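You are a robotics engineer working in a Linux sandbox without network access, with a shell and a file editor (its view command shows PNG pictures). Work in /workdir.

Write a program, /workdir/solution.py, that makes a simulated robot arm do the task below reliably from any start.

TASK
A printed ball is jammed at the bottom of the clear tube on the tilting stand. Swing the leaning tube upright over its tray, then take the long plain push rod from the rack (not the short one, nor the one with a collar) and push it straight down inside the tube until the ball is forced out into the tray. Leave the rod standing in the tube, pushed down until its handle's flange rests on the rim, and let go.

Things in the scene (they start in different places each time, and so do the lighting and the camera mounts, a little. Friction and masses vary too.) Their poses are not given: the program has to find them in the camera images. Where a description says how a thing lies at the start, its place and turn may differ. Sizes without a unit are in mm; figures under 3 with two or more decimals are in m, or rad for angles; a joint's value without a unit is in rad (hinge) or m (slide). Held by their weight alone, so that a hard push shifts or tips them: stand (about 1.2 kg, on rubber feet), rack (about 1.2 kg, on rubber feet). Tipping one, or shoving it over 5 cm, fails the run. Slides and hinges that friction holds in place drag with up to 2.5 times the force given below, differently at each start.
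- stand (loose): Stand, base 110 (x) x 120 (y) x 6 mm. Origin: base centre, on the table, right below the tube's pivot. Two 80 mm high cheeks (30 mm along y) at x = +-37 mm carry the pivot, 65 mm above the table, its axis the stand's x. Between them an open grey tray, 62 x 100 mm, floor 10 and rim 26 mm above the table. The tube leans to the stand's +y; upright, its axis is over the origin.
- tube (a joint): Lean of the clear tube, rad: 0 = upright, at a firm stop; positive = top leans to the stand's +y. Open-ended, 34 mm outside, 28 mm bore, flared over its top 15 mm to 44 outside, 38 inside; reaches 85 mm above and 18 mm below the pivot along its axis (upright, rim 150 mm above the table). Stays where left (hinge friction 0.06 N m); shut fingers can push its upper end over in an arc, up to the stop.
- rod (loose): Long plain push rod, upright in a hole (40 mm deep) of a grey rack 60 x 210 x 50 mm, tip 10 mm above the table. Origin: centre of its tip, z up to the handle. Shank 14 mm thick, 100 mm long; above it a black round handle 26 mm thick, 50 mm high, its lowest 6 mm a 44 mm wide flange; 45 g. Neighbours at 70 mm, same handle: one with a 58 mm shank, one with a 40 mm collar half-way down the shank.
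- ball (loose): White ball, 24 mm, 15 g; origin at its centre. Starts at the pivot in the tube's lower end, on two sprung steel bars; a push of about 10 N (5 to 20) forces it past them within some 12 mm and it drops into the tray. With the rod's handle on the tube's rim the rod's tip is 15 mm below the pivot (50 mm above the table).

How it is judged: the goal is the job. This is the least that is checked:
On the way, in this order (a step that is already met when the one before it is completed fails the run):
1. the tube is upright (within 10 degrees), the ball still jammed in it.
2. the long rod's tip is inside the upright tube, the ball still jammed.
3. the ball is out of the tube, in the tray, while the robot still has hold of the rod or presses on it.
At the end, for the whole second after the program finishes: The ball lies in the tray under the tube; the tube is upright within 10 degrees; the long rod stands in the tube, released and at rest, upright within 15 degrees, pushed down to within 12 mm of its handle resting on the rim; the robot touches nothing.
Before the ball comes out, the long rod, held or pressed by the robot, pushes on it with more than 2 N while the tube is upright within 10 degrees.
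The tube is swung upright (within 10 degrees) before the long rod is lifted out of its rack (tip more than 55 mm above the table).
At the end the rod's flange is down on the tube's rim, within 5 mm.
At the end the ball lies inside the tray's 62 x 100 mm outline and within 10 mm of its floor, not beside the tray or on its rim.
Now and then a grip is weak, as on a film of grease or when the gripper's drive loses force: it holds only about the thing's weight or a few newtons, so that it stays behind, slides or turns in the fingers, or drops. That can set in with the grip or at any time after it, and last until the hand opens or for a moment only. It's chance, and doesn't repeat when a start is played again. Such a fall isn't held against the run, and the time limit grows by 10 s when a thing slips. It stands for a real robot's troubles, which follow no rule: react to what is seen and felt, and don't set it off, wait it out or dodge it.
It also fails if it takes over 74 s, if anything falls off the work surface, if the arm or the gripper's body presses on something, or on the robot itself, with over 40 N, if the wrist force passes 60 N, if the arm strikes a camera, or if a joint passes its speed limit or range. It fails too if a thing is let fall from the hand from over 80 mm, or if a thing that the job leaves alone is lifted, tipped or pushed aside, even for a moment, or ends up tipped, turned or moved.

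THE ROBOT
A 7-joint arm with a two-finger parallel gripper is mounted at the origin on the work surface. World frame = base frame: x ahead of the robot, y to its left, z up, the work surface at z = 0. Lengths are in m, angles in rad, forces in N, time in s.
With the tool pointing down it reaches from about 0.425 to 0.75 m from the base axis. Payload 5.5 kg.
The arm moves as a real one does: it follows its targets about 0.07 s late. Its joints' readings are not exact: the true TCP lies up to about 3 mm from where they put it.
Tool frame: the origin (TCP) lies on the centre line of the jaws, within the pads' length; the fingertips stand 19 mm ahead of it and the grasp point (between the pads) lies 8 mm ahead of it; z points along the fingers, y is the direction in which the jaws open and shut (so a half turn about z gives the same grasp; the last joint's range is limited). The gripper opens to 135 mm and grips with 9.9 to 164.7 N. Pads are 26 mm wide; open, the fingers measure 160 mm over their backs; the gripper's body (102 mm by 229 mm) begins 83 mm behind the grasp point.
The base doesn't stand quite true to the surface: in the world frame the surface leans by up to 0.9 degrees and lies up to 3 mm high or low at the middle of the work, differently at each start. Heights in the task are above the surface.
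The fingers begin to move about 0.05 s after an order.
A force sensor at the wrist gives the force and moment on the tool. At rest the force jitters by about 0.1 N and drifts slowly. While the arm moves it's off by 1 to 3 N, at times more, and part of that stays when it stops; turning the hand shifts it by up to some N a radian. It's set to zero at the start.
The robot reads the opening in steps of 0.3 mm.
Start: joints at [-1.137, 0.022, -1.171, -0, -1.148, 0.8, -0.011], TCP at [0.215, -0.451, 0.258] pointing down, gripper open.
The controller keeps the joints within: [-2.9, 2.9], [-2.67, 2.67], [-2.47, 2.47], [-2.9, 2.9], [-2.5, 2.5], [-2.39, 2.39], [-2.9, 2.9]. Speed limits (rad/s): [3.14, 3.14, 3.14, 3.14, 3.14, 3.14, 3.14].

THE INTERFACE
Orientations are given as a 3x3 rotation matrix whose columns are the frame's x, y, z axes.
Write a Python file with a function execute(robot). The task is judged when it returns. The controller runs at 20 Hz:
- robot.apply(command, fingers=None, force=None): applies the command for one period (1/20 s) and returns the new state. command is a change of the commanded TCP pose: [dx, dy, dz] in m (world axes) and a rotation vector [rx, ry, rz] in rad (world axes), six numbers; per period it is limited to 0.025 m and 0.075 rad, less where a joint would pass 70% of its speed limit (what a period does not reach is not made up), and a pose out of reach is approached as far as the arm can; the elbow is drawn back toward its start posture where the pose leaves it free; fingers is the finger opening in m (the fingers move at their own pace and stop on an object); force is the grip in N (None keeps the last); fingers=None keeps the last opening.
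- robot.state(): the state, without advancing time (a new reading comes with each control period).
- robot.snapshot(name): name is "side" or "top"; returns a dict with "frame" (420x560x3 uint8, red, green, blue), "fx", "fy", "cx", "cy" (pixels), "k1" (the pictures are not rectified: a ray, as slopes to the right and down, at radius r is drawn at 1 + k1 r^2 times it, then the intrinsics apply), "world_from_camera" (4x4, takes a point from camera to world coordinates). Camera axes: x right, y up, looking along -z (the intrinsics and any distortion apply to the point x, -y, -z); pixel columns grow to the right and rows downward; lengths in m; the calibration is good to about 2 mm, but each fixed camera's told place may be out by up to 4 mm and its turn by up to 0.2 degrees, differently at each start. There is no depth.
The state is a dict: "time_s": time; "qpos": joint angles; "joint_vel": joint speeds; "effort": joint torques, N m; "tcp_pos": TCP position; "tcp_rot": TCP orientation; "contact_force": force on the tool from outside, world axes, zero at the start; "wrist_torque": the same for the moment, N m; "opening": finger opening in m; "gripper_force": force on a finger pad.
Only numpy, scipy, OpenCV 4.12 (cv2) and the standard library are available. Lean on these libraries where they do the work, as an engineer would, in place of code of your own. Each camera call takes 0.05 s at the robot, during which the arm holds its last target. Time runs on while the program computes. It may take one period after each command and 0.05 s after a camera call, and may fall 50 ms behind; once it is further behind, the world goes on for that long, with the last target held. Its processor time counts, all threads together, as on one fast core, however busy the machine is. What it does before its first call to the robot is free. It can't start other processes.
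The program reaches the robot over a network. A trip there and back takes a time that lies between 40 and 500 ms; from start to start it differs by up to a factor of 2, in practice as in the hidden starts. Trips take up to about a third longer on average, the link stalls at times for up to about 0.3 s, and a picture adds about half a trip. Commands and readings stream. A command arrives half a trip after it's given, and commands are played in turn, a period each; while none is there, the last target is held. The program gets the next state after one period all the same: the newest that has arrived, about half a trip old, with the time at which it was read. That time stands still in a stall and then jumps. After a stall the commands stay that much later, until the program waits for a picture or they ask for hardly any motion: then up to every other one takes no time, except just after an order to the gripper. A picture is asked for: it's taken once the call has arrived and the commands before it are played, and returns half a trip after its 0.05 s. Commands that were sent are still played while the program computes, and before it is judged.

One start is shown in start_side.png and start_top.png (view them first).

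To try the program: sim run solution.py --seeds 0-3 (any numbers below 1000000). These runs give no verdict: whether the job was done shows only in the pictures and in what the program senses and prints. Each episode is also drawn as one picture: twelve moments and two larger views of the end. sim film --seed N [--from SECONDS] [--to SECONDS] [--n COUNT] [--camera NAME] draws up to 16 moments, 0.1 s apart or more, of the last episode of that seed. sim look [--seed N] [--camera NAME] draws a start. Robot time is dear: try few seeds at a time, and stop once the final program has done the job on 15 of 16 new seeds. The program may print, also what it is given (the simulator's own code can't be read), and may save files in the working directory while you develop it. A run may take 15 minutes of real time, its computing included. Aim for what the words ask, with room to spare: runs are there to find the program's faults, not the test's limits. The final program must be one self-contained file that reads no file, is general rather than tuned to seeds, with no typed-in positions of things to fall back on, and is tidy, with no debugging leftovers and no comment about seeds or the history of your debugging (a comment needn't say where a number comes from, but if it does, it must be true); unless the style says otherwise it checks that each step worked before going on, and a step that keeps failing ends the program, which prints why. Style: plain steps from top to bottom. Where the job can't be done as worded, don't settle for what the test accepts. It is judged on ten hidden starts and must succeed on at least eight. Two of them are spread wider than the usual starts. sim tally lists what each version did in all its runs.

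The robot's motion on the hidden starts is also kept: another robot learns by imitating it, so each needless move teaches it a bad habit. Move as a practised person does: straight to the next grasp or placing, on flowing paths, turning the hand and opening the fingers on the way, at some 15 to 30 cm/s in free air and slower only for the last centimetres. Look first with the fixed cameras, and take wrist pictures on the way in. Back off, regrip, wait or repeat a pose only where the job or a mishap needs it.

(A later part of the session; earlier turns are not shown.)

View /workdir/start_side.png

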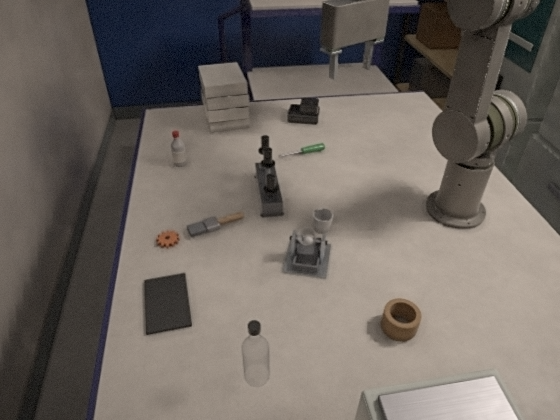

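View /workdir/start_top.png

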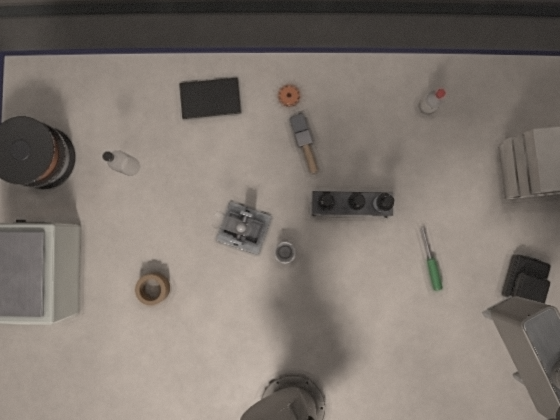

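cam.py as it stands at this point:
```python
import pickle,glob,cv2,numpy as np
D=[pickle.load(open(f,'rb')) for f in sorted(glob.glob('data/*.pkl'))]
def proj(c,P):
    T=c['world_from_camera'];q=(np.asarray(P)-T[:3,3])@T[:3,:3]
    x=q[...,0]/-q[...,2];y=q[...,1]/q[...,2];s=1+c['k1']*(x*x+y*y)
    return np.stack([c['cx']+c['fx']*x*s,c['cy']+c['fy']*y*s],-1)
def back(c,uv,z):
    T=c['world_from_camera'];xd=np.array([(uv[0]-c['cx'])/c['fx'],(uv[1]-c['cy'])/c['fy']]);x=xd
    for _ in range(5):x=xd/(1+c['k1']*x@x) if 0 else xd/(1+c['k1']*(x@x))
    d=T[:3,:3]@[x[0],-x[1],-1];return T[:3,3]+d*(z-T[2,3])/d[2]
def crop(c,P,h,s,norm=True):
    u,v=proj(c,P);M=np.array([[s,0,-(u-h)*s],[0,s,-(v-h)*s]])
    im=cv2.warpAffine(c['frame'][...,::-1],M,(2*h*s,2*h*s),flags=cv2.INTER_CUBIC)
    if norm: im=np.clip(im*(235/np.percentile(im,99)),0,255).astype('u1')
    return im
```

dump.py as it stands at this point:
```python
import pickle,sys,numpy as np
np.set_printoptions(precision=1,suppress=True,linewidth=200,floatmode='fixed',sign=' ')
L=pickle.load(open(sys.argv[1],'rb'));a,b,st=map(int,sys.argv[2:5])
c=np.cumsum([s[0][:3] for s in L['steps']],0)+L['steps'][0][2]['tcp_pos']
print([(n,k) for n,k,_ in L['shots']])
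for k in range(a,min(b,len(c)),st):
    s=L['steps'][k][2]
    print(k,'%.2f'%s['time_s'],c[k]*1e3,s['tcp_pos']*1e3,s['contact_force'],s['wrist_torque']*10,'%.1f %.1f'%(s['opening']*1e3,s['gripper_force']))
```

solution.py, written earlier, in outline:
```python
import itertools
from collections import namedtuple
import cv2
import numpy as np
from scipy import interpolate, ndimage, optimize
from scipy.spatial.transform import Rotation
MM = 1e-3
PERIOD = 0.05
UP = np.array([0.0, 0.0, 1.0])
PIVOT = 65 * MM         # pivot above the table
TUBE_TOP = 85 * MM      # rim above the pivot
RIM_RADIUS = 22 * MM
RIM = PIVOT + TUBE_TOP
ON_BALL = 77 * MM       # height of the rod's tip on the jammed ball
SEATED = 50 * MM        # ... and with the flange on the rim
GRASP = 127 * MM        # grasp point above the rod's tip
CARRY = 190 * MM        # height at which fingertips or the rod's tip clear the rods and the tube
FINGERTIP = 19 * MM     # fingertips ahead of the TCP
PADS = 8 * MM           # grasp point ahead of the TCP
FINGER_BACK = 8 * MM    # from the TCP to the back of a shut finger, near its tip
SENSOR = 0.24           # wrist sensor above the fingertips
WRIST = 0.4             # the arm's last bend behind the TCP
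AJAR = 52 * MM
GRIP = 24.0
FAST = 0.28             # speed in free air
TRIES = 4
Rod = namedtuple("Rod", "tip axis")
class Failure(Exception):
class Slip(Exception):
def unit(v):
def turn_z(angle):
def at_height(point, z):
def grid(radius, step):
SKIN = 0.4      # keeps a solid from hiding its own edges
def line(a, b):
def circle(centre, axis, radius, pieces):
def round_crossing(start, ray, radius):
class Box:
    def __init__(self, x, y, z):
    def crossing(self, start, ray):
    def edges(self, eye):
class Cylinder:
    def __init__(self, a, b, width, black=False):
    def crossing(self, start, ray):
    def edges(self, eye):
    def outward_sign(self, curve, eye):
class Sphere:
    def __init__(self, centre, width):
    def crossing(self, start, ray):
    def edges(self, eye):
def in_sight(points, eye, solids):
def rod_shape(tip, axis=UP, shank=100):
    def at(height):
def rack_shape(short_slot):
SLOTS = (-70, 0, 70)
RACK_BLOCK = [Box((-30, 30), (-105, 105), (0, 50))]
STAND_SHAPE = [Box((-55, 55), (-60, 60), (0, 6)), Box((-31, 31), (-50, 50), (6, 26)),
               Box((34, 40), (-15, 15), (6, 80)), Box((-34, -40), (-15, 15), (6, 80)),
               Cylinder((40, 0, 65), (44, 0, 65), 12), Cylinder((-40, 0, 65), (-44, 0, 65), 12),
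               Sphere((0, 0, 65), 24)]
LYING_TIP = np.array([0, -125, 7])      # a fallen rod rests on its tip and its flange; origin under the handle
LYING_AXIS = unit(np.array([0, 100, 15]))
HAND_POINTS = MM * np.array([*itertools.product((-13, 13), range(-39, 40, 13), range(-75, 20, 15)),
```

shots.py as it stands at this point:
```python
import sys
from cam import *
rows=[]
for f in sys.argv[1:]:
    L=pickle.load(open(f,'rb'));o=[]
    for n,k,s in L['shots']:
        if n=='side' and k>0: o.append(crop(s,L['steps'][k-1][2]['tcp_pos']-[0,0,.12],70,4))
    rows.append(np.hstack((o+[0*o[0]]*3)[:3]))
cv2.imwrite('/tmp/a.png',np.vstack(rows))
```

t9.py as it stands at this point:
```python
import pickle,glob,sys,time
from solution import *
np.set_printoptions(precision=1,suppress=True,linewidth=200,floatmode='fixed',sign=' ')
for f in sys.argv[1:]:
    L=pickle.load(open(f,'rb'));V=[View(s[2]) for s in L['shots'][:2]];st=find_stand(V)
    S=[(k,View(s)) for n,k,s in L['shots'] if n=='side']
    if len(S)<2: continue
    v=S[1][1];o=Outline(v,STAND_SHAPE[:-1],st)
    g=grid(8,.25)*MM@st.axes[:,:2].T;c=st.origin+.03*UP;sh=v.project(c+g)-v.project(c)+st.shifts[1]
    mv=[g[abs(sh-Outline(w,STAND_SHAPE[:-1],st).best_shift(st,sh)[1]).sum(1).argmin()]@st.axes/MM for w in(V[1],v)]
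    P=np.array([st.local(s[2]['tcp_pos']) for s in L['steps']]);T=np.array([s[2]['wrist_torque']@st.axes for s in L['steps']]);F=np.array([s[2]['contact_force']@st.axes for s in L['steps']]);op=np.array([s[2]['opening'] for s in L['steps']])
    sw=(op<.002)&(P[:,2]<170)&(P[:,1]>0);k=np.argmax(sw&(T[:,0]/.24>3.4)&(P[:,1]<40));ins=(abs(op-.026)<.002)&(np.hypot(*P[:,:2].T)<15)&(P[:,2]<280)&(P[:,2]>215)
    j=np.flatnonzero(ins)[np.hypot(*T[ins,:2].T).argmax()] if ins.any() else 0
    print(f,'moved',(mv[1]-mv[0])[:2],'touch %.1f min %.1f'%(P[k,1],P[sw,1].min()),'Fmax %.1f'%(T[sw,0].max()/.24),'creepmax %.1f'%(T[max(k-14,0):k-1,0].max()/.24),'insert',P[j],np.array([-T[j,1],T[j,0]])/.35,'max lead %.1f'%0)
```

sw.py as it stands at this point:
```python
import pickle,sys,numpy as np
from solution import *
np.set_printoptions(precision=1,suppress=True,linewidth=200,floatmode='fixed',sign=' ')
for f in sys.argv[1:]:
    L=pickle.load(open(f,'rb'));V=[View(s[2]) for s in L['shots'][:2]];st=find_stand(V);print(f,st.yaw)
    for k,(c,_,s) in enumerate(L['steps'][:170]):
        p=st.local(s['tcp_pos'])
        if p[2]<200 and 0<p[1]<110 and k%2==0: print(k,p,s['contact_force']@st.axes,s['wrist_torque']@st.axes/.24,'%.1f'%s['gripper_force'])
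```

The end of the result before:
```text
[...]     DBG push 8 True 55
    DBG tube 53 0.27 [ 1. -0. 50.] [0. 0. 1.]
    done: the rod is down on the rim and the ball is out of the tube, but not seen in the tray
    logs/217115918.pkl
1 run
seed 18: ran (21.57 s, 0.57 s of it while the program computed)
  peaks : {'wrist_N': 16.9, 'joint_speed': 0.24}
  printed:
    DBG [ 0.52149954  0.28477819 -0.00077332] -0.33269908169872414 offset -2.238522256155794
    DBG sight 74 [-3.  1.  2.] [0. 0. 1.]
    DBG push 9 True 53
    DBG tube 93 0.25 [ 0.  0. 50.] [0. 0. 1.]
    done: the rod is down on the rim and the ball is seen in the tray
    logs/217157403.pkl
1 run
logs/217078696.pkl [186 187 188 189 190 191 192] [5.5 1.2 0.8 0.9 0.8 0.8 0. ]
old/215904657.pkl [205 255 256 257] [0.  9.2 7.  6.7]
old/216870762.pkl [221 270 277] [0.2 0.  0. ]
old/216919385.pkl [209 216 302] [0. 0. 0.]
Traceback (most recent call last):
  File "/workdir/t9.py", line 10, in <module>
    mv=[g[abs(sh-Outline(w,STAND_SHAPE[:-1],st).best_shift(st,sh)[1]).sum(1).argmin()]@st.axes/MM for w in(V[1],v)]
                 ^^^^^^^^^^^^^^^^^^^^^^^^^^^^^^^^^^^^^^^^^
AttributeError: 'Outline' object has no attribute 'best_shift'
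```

```bash
cd /workdir; sed -i 's/g\[abs(sh-Outline(w,STAND_SHAPE\[:-1\],st).best_shift(st,sh)\[1\]).sum(1).argmin()\]/g[Outline(w,STAND_SHAPE[:-1],st).scores(st,sh).argmax()]/' t9.py; python3 t9.py logs/*; cat > ends.py <<'E'
import sys
from cam import *
from solution import *
o=[]
for f in sys.argv[1:]:
    L=pickle.load(open(f,'rb'));V=[View(s[2]) for s in L['shots'][:2]];st=find_stand(V);s=L['shots'][-1][2]
    v=View(s);d=v.shade-V[1].shade;b=cv2.GaussianBlur(d,(0,0),2)-cv2.GaussianBlur(d,(0,0),7)
    g=np.array(list(itertools.product(range(-18,19,2),range(-38,39,2),[22])));x=sample(b,v.project(st.world(g))[None]+st.shifts[1])[0]
    im=crop(s,st.origin+.075*UP,52,4);cv2.putText(im,f[5:14]+' %.2f'%x.max(),(5,20),0,.6,(0,0,255),2);o.append(im)
o+=[0*o[0]]*(-len(o)%4)
cv2.imwrite('/tmp/a.png',np.vstack([np.hstack(o[i:i+4]) for i in range(0,len(o),4)]))
E
python3 ends.py logs/*; python3 dump.py logs/217024002.pkl 255 345 2;  python3 dump.py logs/217078696.pkl 180 215 1
```

View /tmp/a.png

```text
logs/217024002.pkl moved [ 0.0 -0.2] touch 28.0 min 25.4 Fmax 4.7 creepmax 1.4 insert [  1.5  -3.8 254.8] [-0.2 -0.1] max lead 0.0
logs/217025058.pkl moved [-1.2  5.3] touch 29.3 min 28.3 Fmax 6.0 creepmax 1.4 insert [  1.5  -1.8 224.8] [-0.1 -0.1] max lead 0.0
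logs/217025517.pkl moved [ 2.0 -0.5] touch 30.7 min 30.1 Fmax 3.9 creepmax 1.7 insert [   3.9    0.6  234.6] [ 0.0 -0.1] max lead 0.0
logs/217026711.pkl moved [-2.2 -2.8] touch 32.5 min 31.5 Fmax 3.9 creepmax 1.0 insert [   1.5    2.6  219.0] [-0.0 -0.1] max lead 0.0
logs/217054911.pkl moved [ 0.0  0.2] touch 31.0 min 31.0 Fmax 3.5 creepmax 3.4 insert [   7.0    1.0  215.7] [-0.1 -0.1] max lead 0.0
logs/217061879.pkl moved [ 0.2  0.2] touch 24.4 min 22.3 Fmax 4.6 creepmax 1.1 insert [  3.2  -6.4 245.4] [ 0.0 -0.1] max lead 0.0
logs/217062575.pkl moved [ 0.0  0.0] touch 33.4 min 32.0 Fmax 3.9 creepmax 0.9 insert [   2.6    3.3  223.3] [-0.0 -0.1] max lead 0.0
logs/217078696.pkl moved [ 0.0 -3.8] touch 31.2 min 30.9 Fmax 3.7 creepmax 1.2 insert [   1.3    1.6  218.8] [-0.1 -0.1] max lead 0.0
logs/217115918.pkl moved [-0.5 -0.5] touch 33.6 min 32.1 Fmax 4.2 creepmax 1.5 insert [ -4.8   3.0 219.6] [-0.1  0.1] max lead 0.0
logs/217157403.pkl moved [-0.2  0.2] touch 27.4 min 25.0 Fmax 3.9 creepmax 2.6 insert [  1.5  -3.1 263.8] [-0.2  0.1] max lead 0.0
[('top', 0), ('side', 0), ('side', 253), ('side', 347)]
255 14.10 [ 507.8  108.9  316.8] [ 507.0  108.6  323.9] [-0.7  0.5  0.2] [-0.3  0.2 -0.1] 25.4 24.0
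257 14.20 [ 508.3  108.9  307.2] [ 507.7  108.8  319.5] [-0.6  0.0  0.1] [-0.4  0.1  0.1] 25.4 24.0
259 14.30 [ 508.8  109.0  297.6] [ 509.0  109.1  310.7] [-0.2 -0.6  0.5] [-0.4  0.1  0.0] 25.4 24.0
261 14.40 [ 508.9  109.0  287.1] [ 509.2  109.1  300.9] [ 0.4 -0.1  0.3] [-0.4  0.1  0.0] 25.4 24.0
263 14.50 [ 508.9  109.0  276.5] [ 509.1  109.1  290.6] [ 0.1 -0.1 -0.2] [-0.2 -0.0 -0.0] 25.4 24.0
265 14.60 [ 508.9  109.0  266.0] [ 509.0  109.1  280.1] [-0.1 -0.4 -0.3] [-0.3 -0.0 -0.1] 25.4 24.0
267 14.70 [ 508.9  109.0  255.4] [ 509.0  109.1  269.6] [-0.2  0.6 -0.7] [-0.1  0.1  0.0] 25.4 24.0
269 14.80 [ 508.9  109.0  244.9] [ 508.9  109.1  259.1] [-0.6  0.4 -0.3] [-0.5  0.1 -0.1] 25.4 24.0
271 14.90 [ 508.9  109.0  234.3] [ 508.7  109.0  249.0] [-1.5  0.4 -0.7] [-0.2 -0.1 -0.1] 25.4 24.0
273 15.00 [ 508.9  109.0  225.3] [ 508.4  108.9  238.8] [-0.2 -0.1  0.3] [-0.5 -0.1  0.0] 25.4 24.0
275 15.10 [ 508.9  109.0  222.6] [ 507.8  108.8  228.6] [ 0.6 -0.6 -1.8] [-0.3 -0.2 -0.1] 25.4 24.0
277 15.20 [ 508.9  109.0  219.9] [ 507.3  108.7  222.9] [-0.1  0.1 -1.2] [-0.3  0.1 -0.0] 25.4 24.0
279 15.30 [ 508.9  109.0  216.9] [ 507.2  108.7  221.2] [ 0.4 -0.2 -0.4] [-0.3  0.0  0.0] 25.4 24.0
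281 15.40 [ 508.9  109.0  213.9] [ 507.8  108.8  218.5] [ 0.6  0.1 -0.1] [-0.4 -0.0  0.0] 25.4 24.0
283 15.50 [ 508.9  109.0  210.9] [ 508.3  108.9  215.5] [ 0.1 -0.1 -0.7] [-0.3  0.0 -0.0] 25.4 24.0
285 15.60 [ 508.9  109.0  207.9] [ 508.6  109.0  212.6] [ 0.3  0.0  5.0] [-0.5  0.7  0.0] 25.4 24.0
287 15.70 [ 508.9  109.0  204.9] [ 509.1  109.1  210.3] [ 0.1  0.2  7.3] [-0.3  0.9 -0.1] 25.4 24.0
289 15.78 [ 508.9  109.0  201.9] [ 509.1  109.1  208.1] [-0.1  0.1  5.5] [-0.1  0.9  0.1] 25.4 24.0
291 15.78 [ 508.9  109.0  199.9] [ 509.1  109.1  208.1] [-0.1  0.1  5.5] [-0.1  0.9  0.1] 25.4 24.0
293 16.00 [ 508.9  109.0  197.8] [ 508.8  109.0  203.9] [ 0.1  0.4  1.1] [-0.0 -0.2 -0.1] 25.4 24.0
295 16.10 [ 508.9  109.0  195.7] [ 508.8  109.0  202.1] [-0.3  0.1 -0.4] [-0.4 -0.2  0.2] 25.4 24.0
297 16.20 [ 508.9  109.0  193.5] [ 508.7  109.0  200.0] [ 0.1  0.1 -0.6] [-0.4  0.1  0.1] 25.4 24.0
299 16.30 [ 508.9  109.0  193.1] [ 508.8  109.0  197.6] [-0.1 -0.6 -0.4] [-0.2 -0.0 -0.1] 25.4 24.0
301 16.40 [ 508.9  109.0  192.7] [ 508.8  109.0  195.4] [-0.2  0.0  0.1] [-0.5  0.2  0.0] 25.4 24.0
303 16.50 [ 508.9  109.0  191.7] [ 508.8  109.0  193.6] [-0.1 -0.2 -0.7] [-0.3 -0.1  0.0] 25.4 24.0
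305 16.60 [ 508.9  109.0  190.6] [ 508.8  109.0  193.2] [-0.1  0.2 -0.2] [-0.4  0.1 -0.1] 25.4 24.0
307 16.70 [ 508.9  109.0  189.8] [ 508.9  109.1  193.1] [ 0.1  0.3 -0.1] [-0.3  0.0  0.0] 25.4 24.0
309 16.80 [ 508.9  109.0  189.3] [ 508.8  109.0  192.3] [ 0.0  0.2 -0.4] [-0.3  0.1 -0.2] 25.4 24.0
311 16.90 [ 508.9  109.0  188.6] [ 508.7  109.0  191.1] [-0.5  0.0 -0.6] [-0.5  0.4  0.1] 25.4 24.0
313 17.00 [ 508.9  109.0  187.7] [ 509.1  109.1  190.4] [ 0.3 -0.0 -0.4] [-0.3 -0.1  0.0] 25.4 24.0
315 17.10 [ 508.9  109.0  187.0] [ 509.0  109.1  189.9] [-0.0  0.1 -0.6] [-0.4 -0.0  0.1] 25.4 24.0
317 17.20 [ 508.9  109.0  186.3] [ 509.0  109.1  189.1] [-0.0  0.1 -0.2] [-0.2  0.0 -0.0] 25.4 24.0
319 17.30 [ 508.9  109.0  185.6] [ 508.9  108.7  188.3] [-0.1  0.2 -0.2] [-0.3  0.0  0.0] 25.4 24.0
321 17.40 [ 508.9  109.0  184.8] [ 508.9  108.3  187.5] [-0.4  0.2 -0.3] [-0.3  0.1 -0.0] 25.4 24.0
323 17.50 [ 508.9  109.0  184.1] [ 508.9  108.3  186.9] [-1.0 -0.3  4.0] [-0.7  2.3  0.1] 25.4 24.0
325 17.60 [ 508.9  109.0  183.7] [ 509.2  108.4  186.7] [-2.6 -0.0 14.1] [ 0.6  7.0 -0.1] 25.4 24.0
327 17.70 [ 508.9  109.0  183.7] [ 509.3  108.4  186.6] [-3.4 -0.0 22.6] [  1.1  10.4   0.1] 25.4 24.0
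329 17.80 [ 508.9  109.0  183.7] [ 509.4  108.4  186.5] [-4.6  0.1 24.7] [  0.9  12.3   0.1] 25.4 24.0
331 17.90 [ 508.9  109.0  183.7] [ 509.5  108.4  185.3] [ 0.1  0.1 -0.2] [ 0.0 -0.1  0.0] 35.2 0.0
333 18.00 [ 508.9  109.0  186.9] [ 509.3  108.4  184.9] [ 0.0 -0.0  0.1] [-0.4  0.1  0.2] 49.1 0.0
335 18.10 [ 508.9  109.0  196.5] [ 509.2  108.4  184.9] [-0.0 -0.0  0.2] [-0.3  0.2 -0.0] 51.7 0.0
337 18.20 [ 508.9  109.0  212.5] [ 509.2  108.4  184.9] [-0.2  0.1  0.1] [-0.3 -0.1 -0.0] 52.0 0.0
339 18.30 [ 508.9  109.0  231.6] [ 510.3  108.6  186.3] [ 0.0  0.1 -2.6] [-0.3 -0.2  0.0] 52.0 0.0
341 18.40 [ 508.9  109.0  250.0] [ 511.9  108.9  198.2] [-0.1 -0.6 -1.5] [ 0.0 -0.5 -0.1] 52.0 0.0
343 18.50 [ 508.9  109.0  262.8] [ 512.3  109.0  217.1] [ 0.3 -1.3  0.1] [-0.3  0.2  0.1] 52.0 0.0
[('top', 0), ('side', 0), ('side', 214), ('side', 304), ('side', 375)]
180 9.88 [ 429.3 -110.0  145.3] [ 428.9 -111.0  145.9] [ 0.1  0.0 -0.0] [-0.3  0.2 -0.1] 38.0 0.0
181 9.93 [ 429.3 -110.0  145.3] [ 429.0 -111.0  145.9] [ 0.2  0.0  0.0] [-0.1  0.2 -0.0] 28.5 0.0
182 9.97 [ 429.3 -110.0  145.3] [ 429.0 -111.1  145.9] [-0.2 -1.2 -0.2] [-5.5  1.4 -0.0] 25.7 23.9
183 10.03 [ 429.3 -110.0  146.2] [ 429.1 -111.1  145.9] [-0.3 -1.6 -0.2] [-5.7  1.6 -0.1] 25.7 23.8
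184 10.07 [ 429.3 -110.0  148.7] [ 429.1 -111.1  145.9] [-0.5 -1.5 -0.3] [-5.9  1.6 -0.2] 25.7 23.8
185 10.12 [ 429.3 -110.0  152.9] [ 429.1 -111.1  145.9] [-0.4 -1.5 -0.3] [-5.8  1.8  0.1] 25.7 23.8
186 10.18 [ 429.3 -110.0  157.3] [ 429.4 -111.1  146.2] [-1.8 -0.5 -2.9] [-2.7  2.4  0.0] 26.0 5.5
187 10.22 [ 429.3 -110.0  161.8] [ 431.3 -111.7  149.2] [ 0.0 -0.2 -1.6] [-1.1  0.2 -0.0] 26.3 1.2
188 10.28 [ 429.3 -110.0  166.2] [ 432.3 -111.7  154.1] [ 1.1 -0.4  0.3] [-1.0 -0.5  0.0] 26.3 0.8
189 10.32 [ 429.3 -110.0  170.7] [ 432.1 -111.2  159.4] [-0.1  0.6  0.1] [-0.7  0.1 -0.0] 26.3 0.9
190 10.38 [ 429.3 -110.0  175.1] [ 431.5 -110.8  164.5] [-0.1  0.8  0.7] [-0.4  0.5 -0.2] 26.0 0.8
191 10.43 [ 429.3 -110.0  179.6] [ 431.0 -110.7  169.5] [-0.0  0.5 -0.3] [-0.3  0.3 -0.1] 26.0 0.8
192 10.47 [ 429.3 -110.0  184.0] [ 430.7 -110.6  174.3] [ 0.4  0.6  0.5] [-0.4  0.1  0.1] 24.7 0.0
193 10.53 [ 429.3 -110.0  188.9] [ 430.6 -110.6  179.2] [-0.0 -0.1 -0.6] [-0.1  0.2 -0.1] 11.4 0.0
194 10.57 [ 429.3 -110.0  188.9] [ 430.4 -110.5  184.1] [-0.4  0.4 -0.7] [-0.2  0.2 -0.0] 4.1 0.0
195 10.62 [ 429.3 -110.0  188.9] [ 430.4 -110.5  188.5] [ 0.2 -0.1  2.3] [-0.1  0.2 -0.0] 1.9 0.0
196 10.68 [ 429.3 -110.0  188.9] [ 430.3 -110.5  190.2] [-0.2 -0.1  0.7] [-0.0  0.0  0.0] 7.3 0.0
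197 10.72 [ 429.3 -110.0  188.9] [ 430.3 -110.5  190.3] [-0.0 -0.1 -0.0] [-0.1  0.2  0.1] 15.5 0.0
198 10.78 [ 429.3 -110.0  188.9] [ 430.2 -110.4  190.3] [ 0.1 -0.3 -0.1] [-0.2 -0.1  0.1] 25.0 0.0
199 10.82 [ 429.3 -110.0  188.9] [ 430.1 -110.4  190.3] [ 0.1 -0.1 -0.2] [-0.2 -0.0  0.1] 35.2 0.0
200 10.88 [ 429.3 -110.0  189.7] [ 430.0 -110.4  190.3] [ 0.0 -0.3  0.1] [-0.2 -0.0 -0.1] 44.7 0.0
201 10.93 [ 429.3 -110.0  192.3] [ 430.0 -110.4  190.3] [ 0.2 -0.3  0.0] [-0.3 -0.1 -0.1] 49.5 0.0
202 10.97 [ 429.3 -110.0  196.5] [ 429.7 -110.3  190.9] [ 0.8 -0.5 -0.5] [-0.1 -0.2 -0.0] 51.0 0.0
203 11.03 [ 429.3 -110.0  202.5] [ 429.4 -110.2  193.3] [-0.6  0.4 -1.4] [-0.1  0.4 -0.1] 51.7 0.0
204 11.07 [ 429.3 -110.0  210.2] [ 429.4 -110.2  197.6] [-0.8  0.2 -0.8] [-0.2  0.4 -0.1] 52.0 0.0
205 11.12 [ 429.3 -110.0  219.6] [ 429.5 -110.3  203.9] [-1.3 -0.1  0.8] [-0.4  0.1 -0.0] 52.0 0.0
206 11.18 [ 429.3 -110.0  229.4] [ 429.7 -110.3  211.9] [-0.6  0.4 -0.1] [-0.2  0.0 -0.1] 52.0 0.0
207 11.22 [ 429.3 -110.0  239.3] [ 429.7 -110.3  221.0] [-0.1  0.4 -0.5] [-0.2 -0.1 -0.1] 52.0 0.0
208 11.28 [ 429.3 -110.0  248.7] [ 429.8 -110.3  230.9] [ 0.2 -0.9  0.9] [-0.1  0.2  0.0] 52.0 0.0
209 11.32 [ 429.3 -110.0  256.3] [ 429.8 -110.3  240.8] [ 1.0 -1.2 -1.1] [-0.3  0.2  0.2] 52.0 0.0
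210 11.38 [ 429.3 -110.0  262.3] [ 429.8 -110.3  250.3] [ 1.2 -0.2  0.3] [-0.1  0.1 -0.2] 52.0 0.0
211 11.43 [ 429.3 -110.0  266.6] [ 429.8 -110.3  258.4] [ 1.2  0.5  0.7] [-0.3  0.1  0.0] 52.0 0.0
212 11.47 [ 429.3 -110.0  269.1] [ 429.8 -110.3  264.7] [-0.7  0.2  1.6] [-0.2  0.2  0.0] 52.0 0.0
213 11.53 [ 429.3 -110.0  270.0] [ 429.8 -110.3  269.1] [-0.5 -0.2  1.0] [-0.1  0.2  0.1] 52.0 0.0
214 11.69 [ 429.3 -110.0  269.1] [ 429.5 -110.3  271.8] [-0.2  0.2  0.2] [-0.3  0.2 -0.0] 52.0 0.0
```

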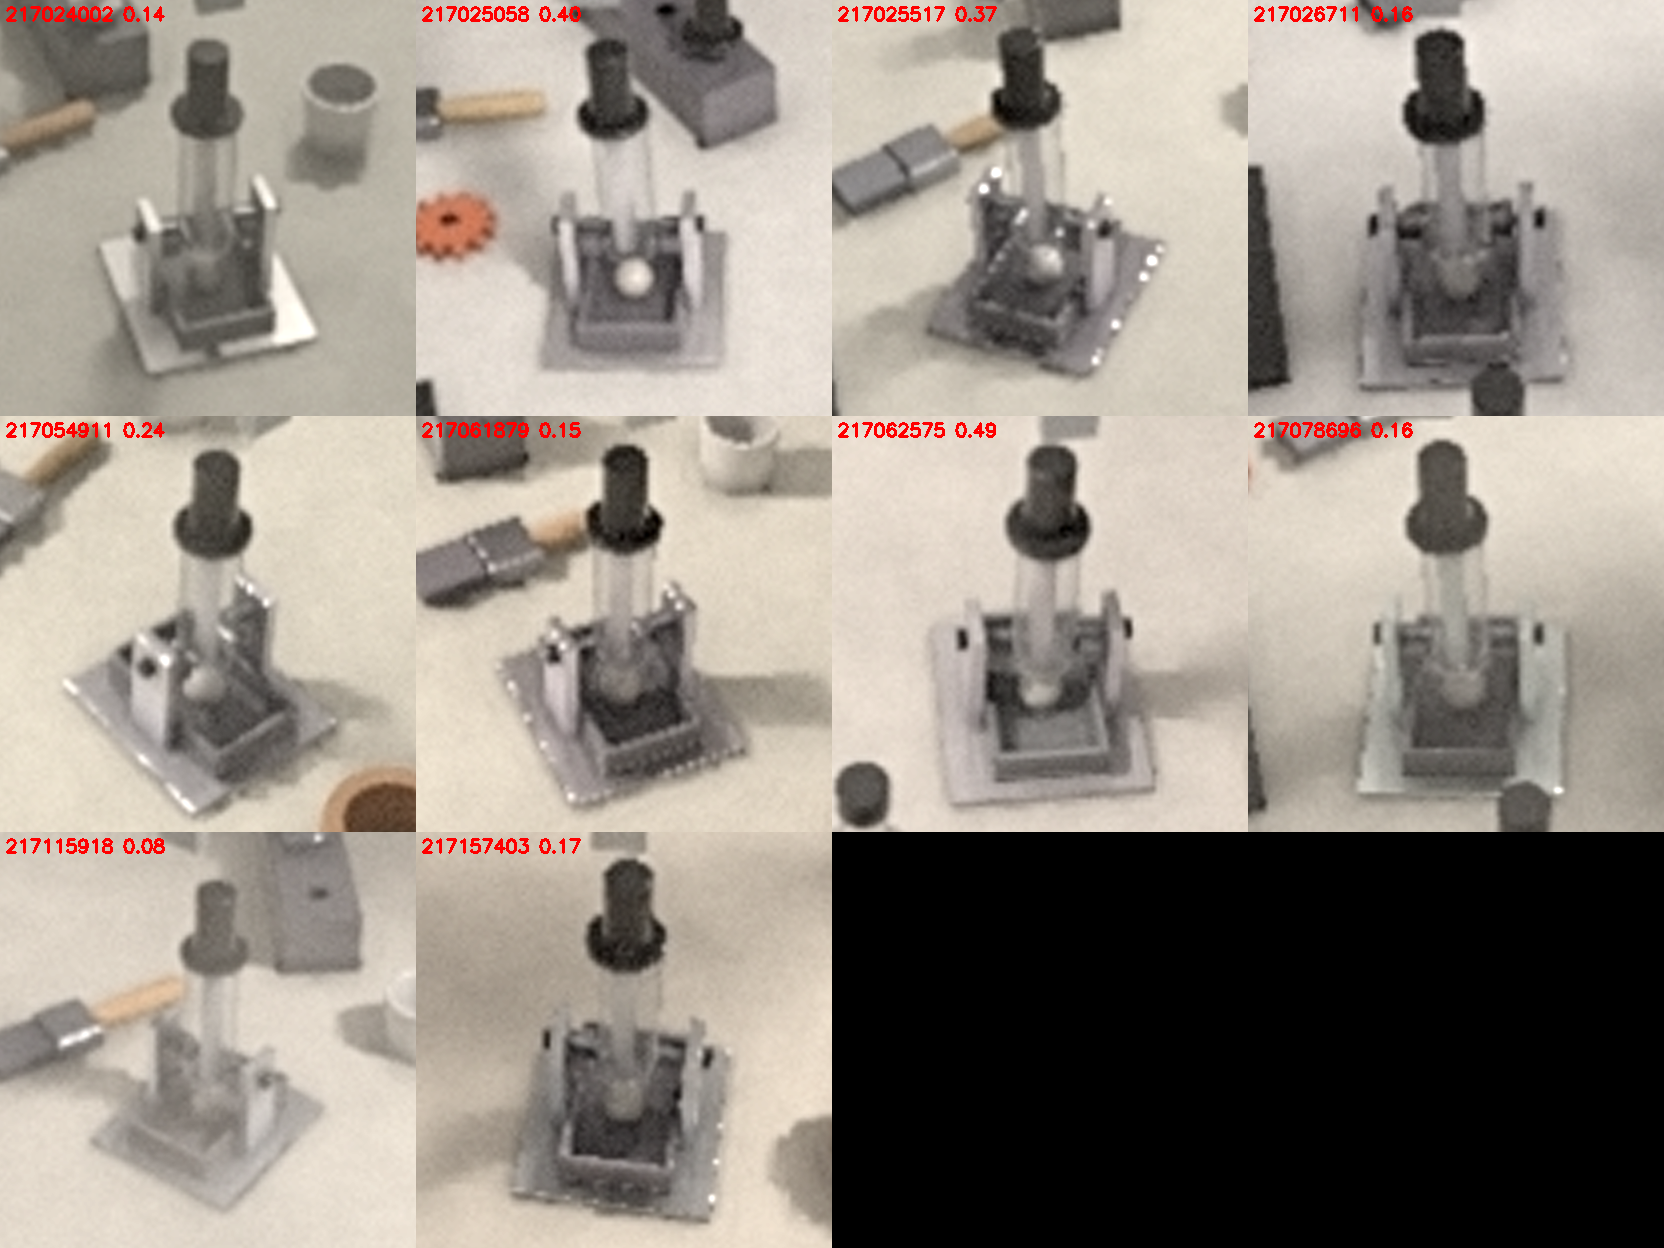

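```bash
cd /workdir; sed -i 's/p\[2\]<200 and 0<p\[1\]<110 and k%2==0/p[2]<170 and 0<p[1]<50/' sw.py; python3 sw.py logs/217054911.pkl logs/217157403.pkl; python3 - <<'E'
from cam import *
from solution import *
o=[]
for f in sorted(glob.glob('logs/*')):
    L=pickle.load(open(f,'rb'));V=[View(s[2]) for s in L['shots'][:2]];st=find_stand(V);r=[]
    for s in (L['shots'][-2][2],L['shots'][-1][2]):
        v=View(s);g=np.array(list(itertools.product(range(-18,19,2),range(-38,39,2),[22])));px=v.project(st.world(g))[None]+st.shifts[1]
        d=v.shade-V[1].shade;r.append(sample(cv2.GaussianBlur(d,(0,0),2)-cv2.GaussianBlur(d,(0,0),7),px).max())
        if len(r)==1: h=v
    d=v.shade-h.shade;r.append(sample(cv2.GaussianBlur(d,(0,0),2)-cv2.GaussianBlur(d,(0,0),7),px).max())
    print(f,np.round(r,2))
    if f[5:14] in('217025058','217078696'):
        row=[]
        for v,sh in zip([*V,h],[*st.shifts,st.shifts[1]]):
            c=st.origin+.05*UP;im=crop(v.shot,c,44,6);z=v.project(c)-44
            for p in v.project(st.world(Outline(v,STAND_SHAPE,st).starts))+sh: cv2.circle(im,tuple(((p-z)*6).round().astype(int)),1,(0,0,255),-1)
            row.append(im)
        o.append(np.hstack(row))
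cv2.imwrite('/tmp/a.png',np.vstack(o))
E
```

View /tmp/a.png

```text
logs/217054911.pkl 0.46269908169872415
101 [ -0.0  49.9 147.3] [-1.1  2.0 -2.0] [ 1.5  0.2  0.0] 0.7
102 [ -0.0  46.9 149.3] [ 0.2  2.2 -1.6] [ 1.5  0.2 -0.0] 0.7
103 [ -0.0  44.0 151.1] [-1.1  1.6 -0.8] [ 1.5  0.2 -0.0] 0.7
104 [ -0.0  41.1 152.8] [-0.5  1.6 -0.7] [ 1.2  0.2  0.0] 0.7
105 [ -0.0  39.0 154.0] [-0.4  1.0 -0.8] [ 1.1  0.2 -0.1] 0.7
106 [   0.0   38.0  154.5] [-0.3  1.2 -1.0] [ 1.2  0.2 -0.0] 0.7
107 [   0.0   37.7  154.6] [-0.1  1.6 -1.4] [ 1.5  0.3  0.0] 0.7
108 [ -0.0  37.3 154.7] [-0.1  2.0 -1.3] [ 1.5  0.0  0.0] 0.7
109 [ -0.0  36.9 154.8] [ 0.0  2.0 -1.3] [ 1.5  0.1 -0.0] 0.7
110 [ -0.0  36.3 155.0] [ 0.6  1.9 -1.6] [ 1.5  0.1  0.0] 0.7
111 [ -0.1  35.7 155.2] [ 0.2  1.9 -1.4] [ 1.5  0.1  0.0] 0.7
112 [ -0.1  35.2 155.4] [ 0.2  2.1 -1.5] [ 1.4  0.1 -0.0] 0.7
113 [ -0.1  34.5 155.7] [ 0.1  1.7 -1.5] [ 1.4  0.1  0.1] 0.7
114 [ -0.1  33.9 155.9] [-0.4  1.5 -1.6] [ 1.5  0.0  0.0] 0.7
115 [ -0.1  33.3 156.1] [ 0.0  1.8 -1.4] [ 1.4  0.1  0.0] 0.7
116 [ -0.1  32.7 156.3] [ 0.2  1.9 -1.4] [ 1.4  0.2  0.0] 0.7
117 [ -0.1  32.2 156.5] [-0.3  3.1 -2.2] [ 3.0  0.1  0.1] 1.5
118 [ -0.1  31.6 156.7] [-0.1  3.6 -2.5] [ 3.4  0.1  0.0] 1.6
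119 [ -0.1  31.1 156.9] [-0.2  3.5 -1.9] [ 3.3  0.1  0.0] 1.7
120 [ -0.1  31.0 157.1] [-0.0  4.2 -3.2] [ 3.5  0.1 -0.0] 1.5
121 [ -0.0  31.1 157.6] [ 0.1  1.4 -2.8] [ 2.1  0.3 -0.1] 1.4
122 [   0.1   33.1  159.0] [-0.2  0.4 -0.2] [-0.3  0.2 -0.0] 0.0
123 [   0.5   36.2  161.3] [-0.1  1.4 -1.1] [ 0.1  0.2 -0.1] 0.0
124 [   0.7   38.7  164.6] [ 0.8  0.3 -1.2] [ 0.2 -0.0 -0.1] 0.0
125 [   0.6   40.2  169.0] [ 0.4  1.1 -1.2] [ 0.1  0.1 -0.0] 0.0
logs/217157403.pkl -0.33269908169872414
107 [   1.1   48.4  148.8] [-0.4  0.6 -0.6] [ 0.8 -0.1 -0.0] 0.4
108 [   0.8   45.1  150.7] [ 0.5  1.6 -1.6] [ 0.8 -0.4  0.0] 0.4
109 [   0.6   41.8  152.4] [-0.5  1.0 -1.3] [ 0.8 -0.6 -0.0] 0.4
110 [   0.3   39.0  153.9] [-0.3 -0.0 -0.2] [ 0.4 -0.4  0.0] 0.4
111 [   0.1   37.5  154.7] [-0.3 -0.4 -0.4] [ 0.4 -0.4  0.0] 0.3
112 [   0.1   37.0  154.9] [ 0.5  0.2 -0.2] [ 0.6 -0.5  0.0] 0.4
113 [   0.0   36.9  154.8] [ 0.8  0.6  0.1] [ 0.8 -0.7  0.0] 0.4
114 [ -0.0  36.8 154.7] [ 0.8  0.8  0.1] [ 0.9 -0.9  0.1] 0.5
115 [ -0.0  36.7 154.8] [ 1.1  0.9  0.0] [ 0.8 -0.9  0.1] 0.5
116 [ -0.1  36.5 154.8] [ 1.3  0.9  0.2] [ 0.9 -1.0  0.0] 0.5
117 [ -0.4  36.0 154.9] [ 1.3  1.1  0.7] [ 1.1 -1.1  0.1] 0.6
118 [ -0.5  35.3 155.0] [ 1.0  1.2  0.8] [ 1.0 -1.2  0.1] 0.5
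119 [ -0.6  34.6 155.2] [ 1.1  1.0  0.4] [ 1.1 -1.1  0.0] 0.5
120 [ -0.6  34.0 155.5] [ 0.7  1.3  0.3] [ 0.9 -0.6  0.0] 0.5
121 [ -0.4  33.7 155.6] [ 0.2  0.9 -0.2] [ 0.9 -0.0  0.0] 0.5
122 [ -0.3  33.2 155.8] [-0.2  0.8 -0.4] [ 0.8  0.2  0.0] 0.5
123 [ -0.3  32.8 155.9] [-0.6  0.5 -0.1] [ 0.8  0.4 -0.1] 0.4
124 [ -0.2  32.5 156.1] [-0.7  0.5 -0.2] [ 0.8  0.6 -0.1] 0.4
125 [ -0.1  32.2 156.2] [-0.7  0.7 -0.5] [ 0.8  0.8 -0.0] 0.4
126 [ -0.1  31.8 156.4] [-0.9  0.7 -0.6] [ 0.8  0.8 -0.0] 0.4
127 [ -0.0  31.2 156.6] [-1.1  1.0 -0.2] [ 0.7  0.7 -0.0] 0.4
128 [   0.0   30.7  156.8] [-0.8  0.6 -0.1] [ 0.7  0.7 -0.0] 0.4
129 [   0.1   30.3  157.0] [-0.8  0.3 -0.2] [ 0.7  0.6 -0.0] 0.4
130 [   0.2   29.9  157.2] [-0.6  0.1 -0.5] [ 0.7  0.7 -0.1] 0.4
131 [   0.2   29.5  157.3] [-0.3  0.7 -0.6] [ 0.7  0.5 -0.0] 0.4
132 [   0.3   29.1  157.5] [-0.4  0.7 -0.5] [ 0.7  0.5 -0.1] 0.4
133 [   0.3   28.7  157.6] [-0.5  0.7 -0.2] [ 0.7  0.5 -0.0] 0.4
134 [   0.3   28.3  157.8] [-0.5  1.0 -0.5] [ 1.1  0.6  0.0] 0.6
135 [   0.3   28.0  157.9] [-0.9  2.3 -2.2] [ 2.6  1.1 -0.1] 1.2
136 [   0.4   27.8  158.0] [-1.2  3.3 -2.7] [ 3.4  1.3 -0.1] 1.5
137 [   0.4   27.4  158.1] [-1.0  3.2 -2.3] [ 3.4  1.2 -0.1] 1.6
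138 [   0.3   26.9  158.3] [-1.2  3.6 -2.3] [ 3.4  1.2 -0.1] 1.7
139 [   0.3   26.4  158.5] [-1.0  3.3 -2.2] [ 3.5  1.2 -0.1] 1.7
140 [   0.3   26.0  158.7] [-1.1  3.4 -2.1] [ 3.6  1.2 -0.1] 1.7
141 [   0.3   25.6  158.9] [-0.9  3.4 -1.8] [ 3.7  1.3 -0.1] 1.8
142 [   0.4   25.2  159.1] [-0.8  3.4 -1.7] [ 3.8  1.3 -0.1] 1.8
143 [   0.3   25.0  159.2] [-0.9  3.6 -1.5] [ 3.9  1.1 -0.1] 1.9
144 [   0.3   25.0  159.2] [-0.9  3.5 -1.8] [ 3.8  1.1 -0.1] 1.8
145 [   1.2   26.2  160.1] [ 0.1  1.3 -3.3] [ 2.4  1.0 -0.1] 1.5
146 [   1.9   29.0  162.0] [ 0.3  0.6 -0.5] [ 0.1 -0.1 -0.1] 0.0
147 [   1.8   31.3  164.8] [-0.4  0.5  0.4] [ 0.1  0.0 -0.1] 0.0
148 [   1.8   33.1  168.7] [ 0.0 -0.0 -1.5] [ 0.2  0.0  0.0] 0.0
logs/217024002.pkl [0.11 0.14 0.06]
logs/217025058.pkl [0.16 0.4  0.43]
logs/217025517.pkl [0.07 0.37 0.36]
logs/217026711.pkl [0.16 0.16 0.17]
logs/217054911.pkl [0.06 0.24 0.24]
logs/217061879.pkl [0.07 0.15 0.13]
logs/217062575.pkl [0.09 0.49 0.48]
logs/217078696.pkl [0.07 0.16 0.14]
logs/217115918.pkl [0.02 0.08 0.06]
logs/217157403.pkl [0.12 0.17 0.13]
```

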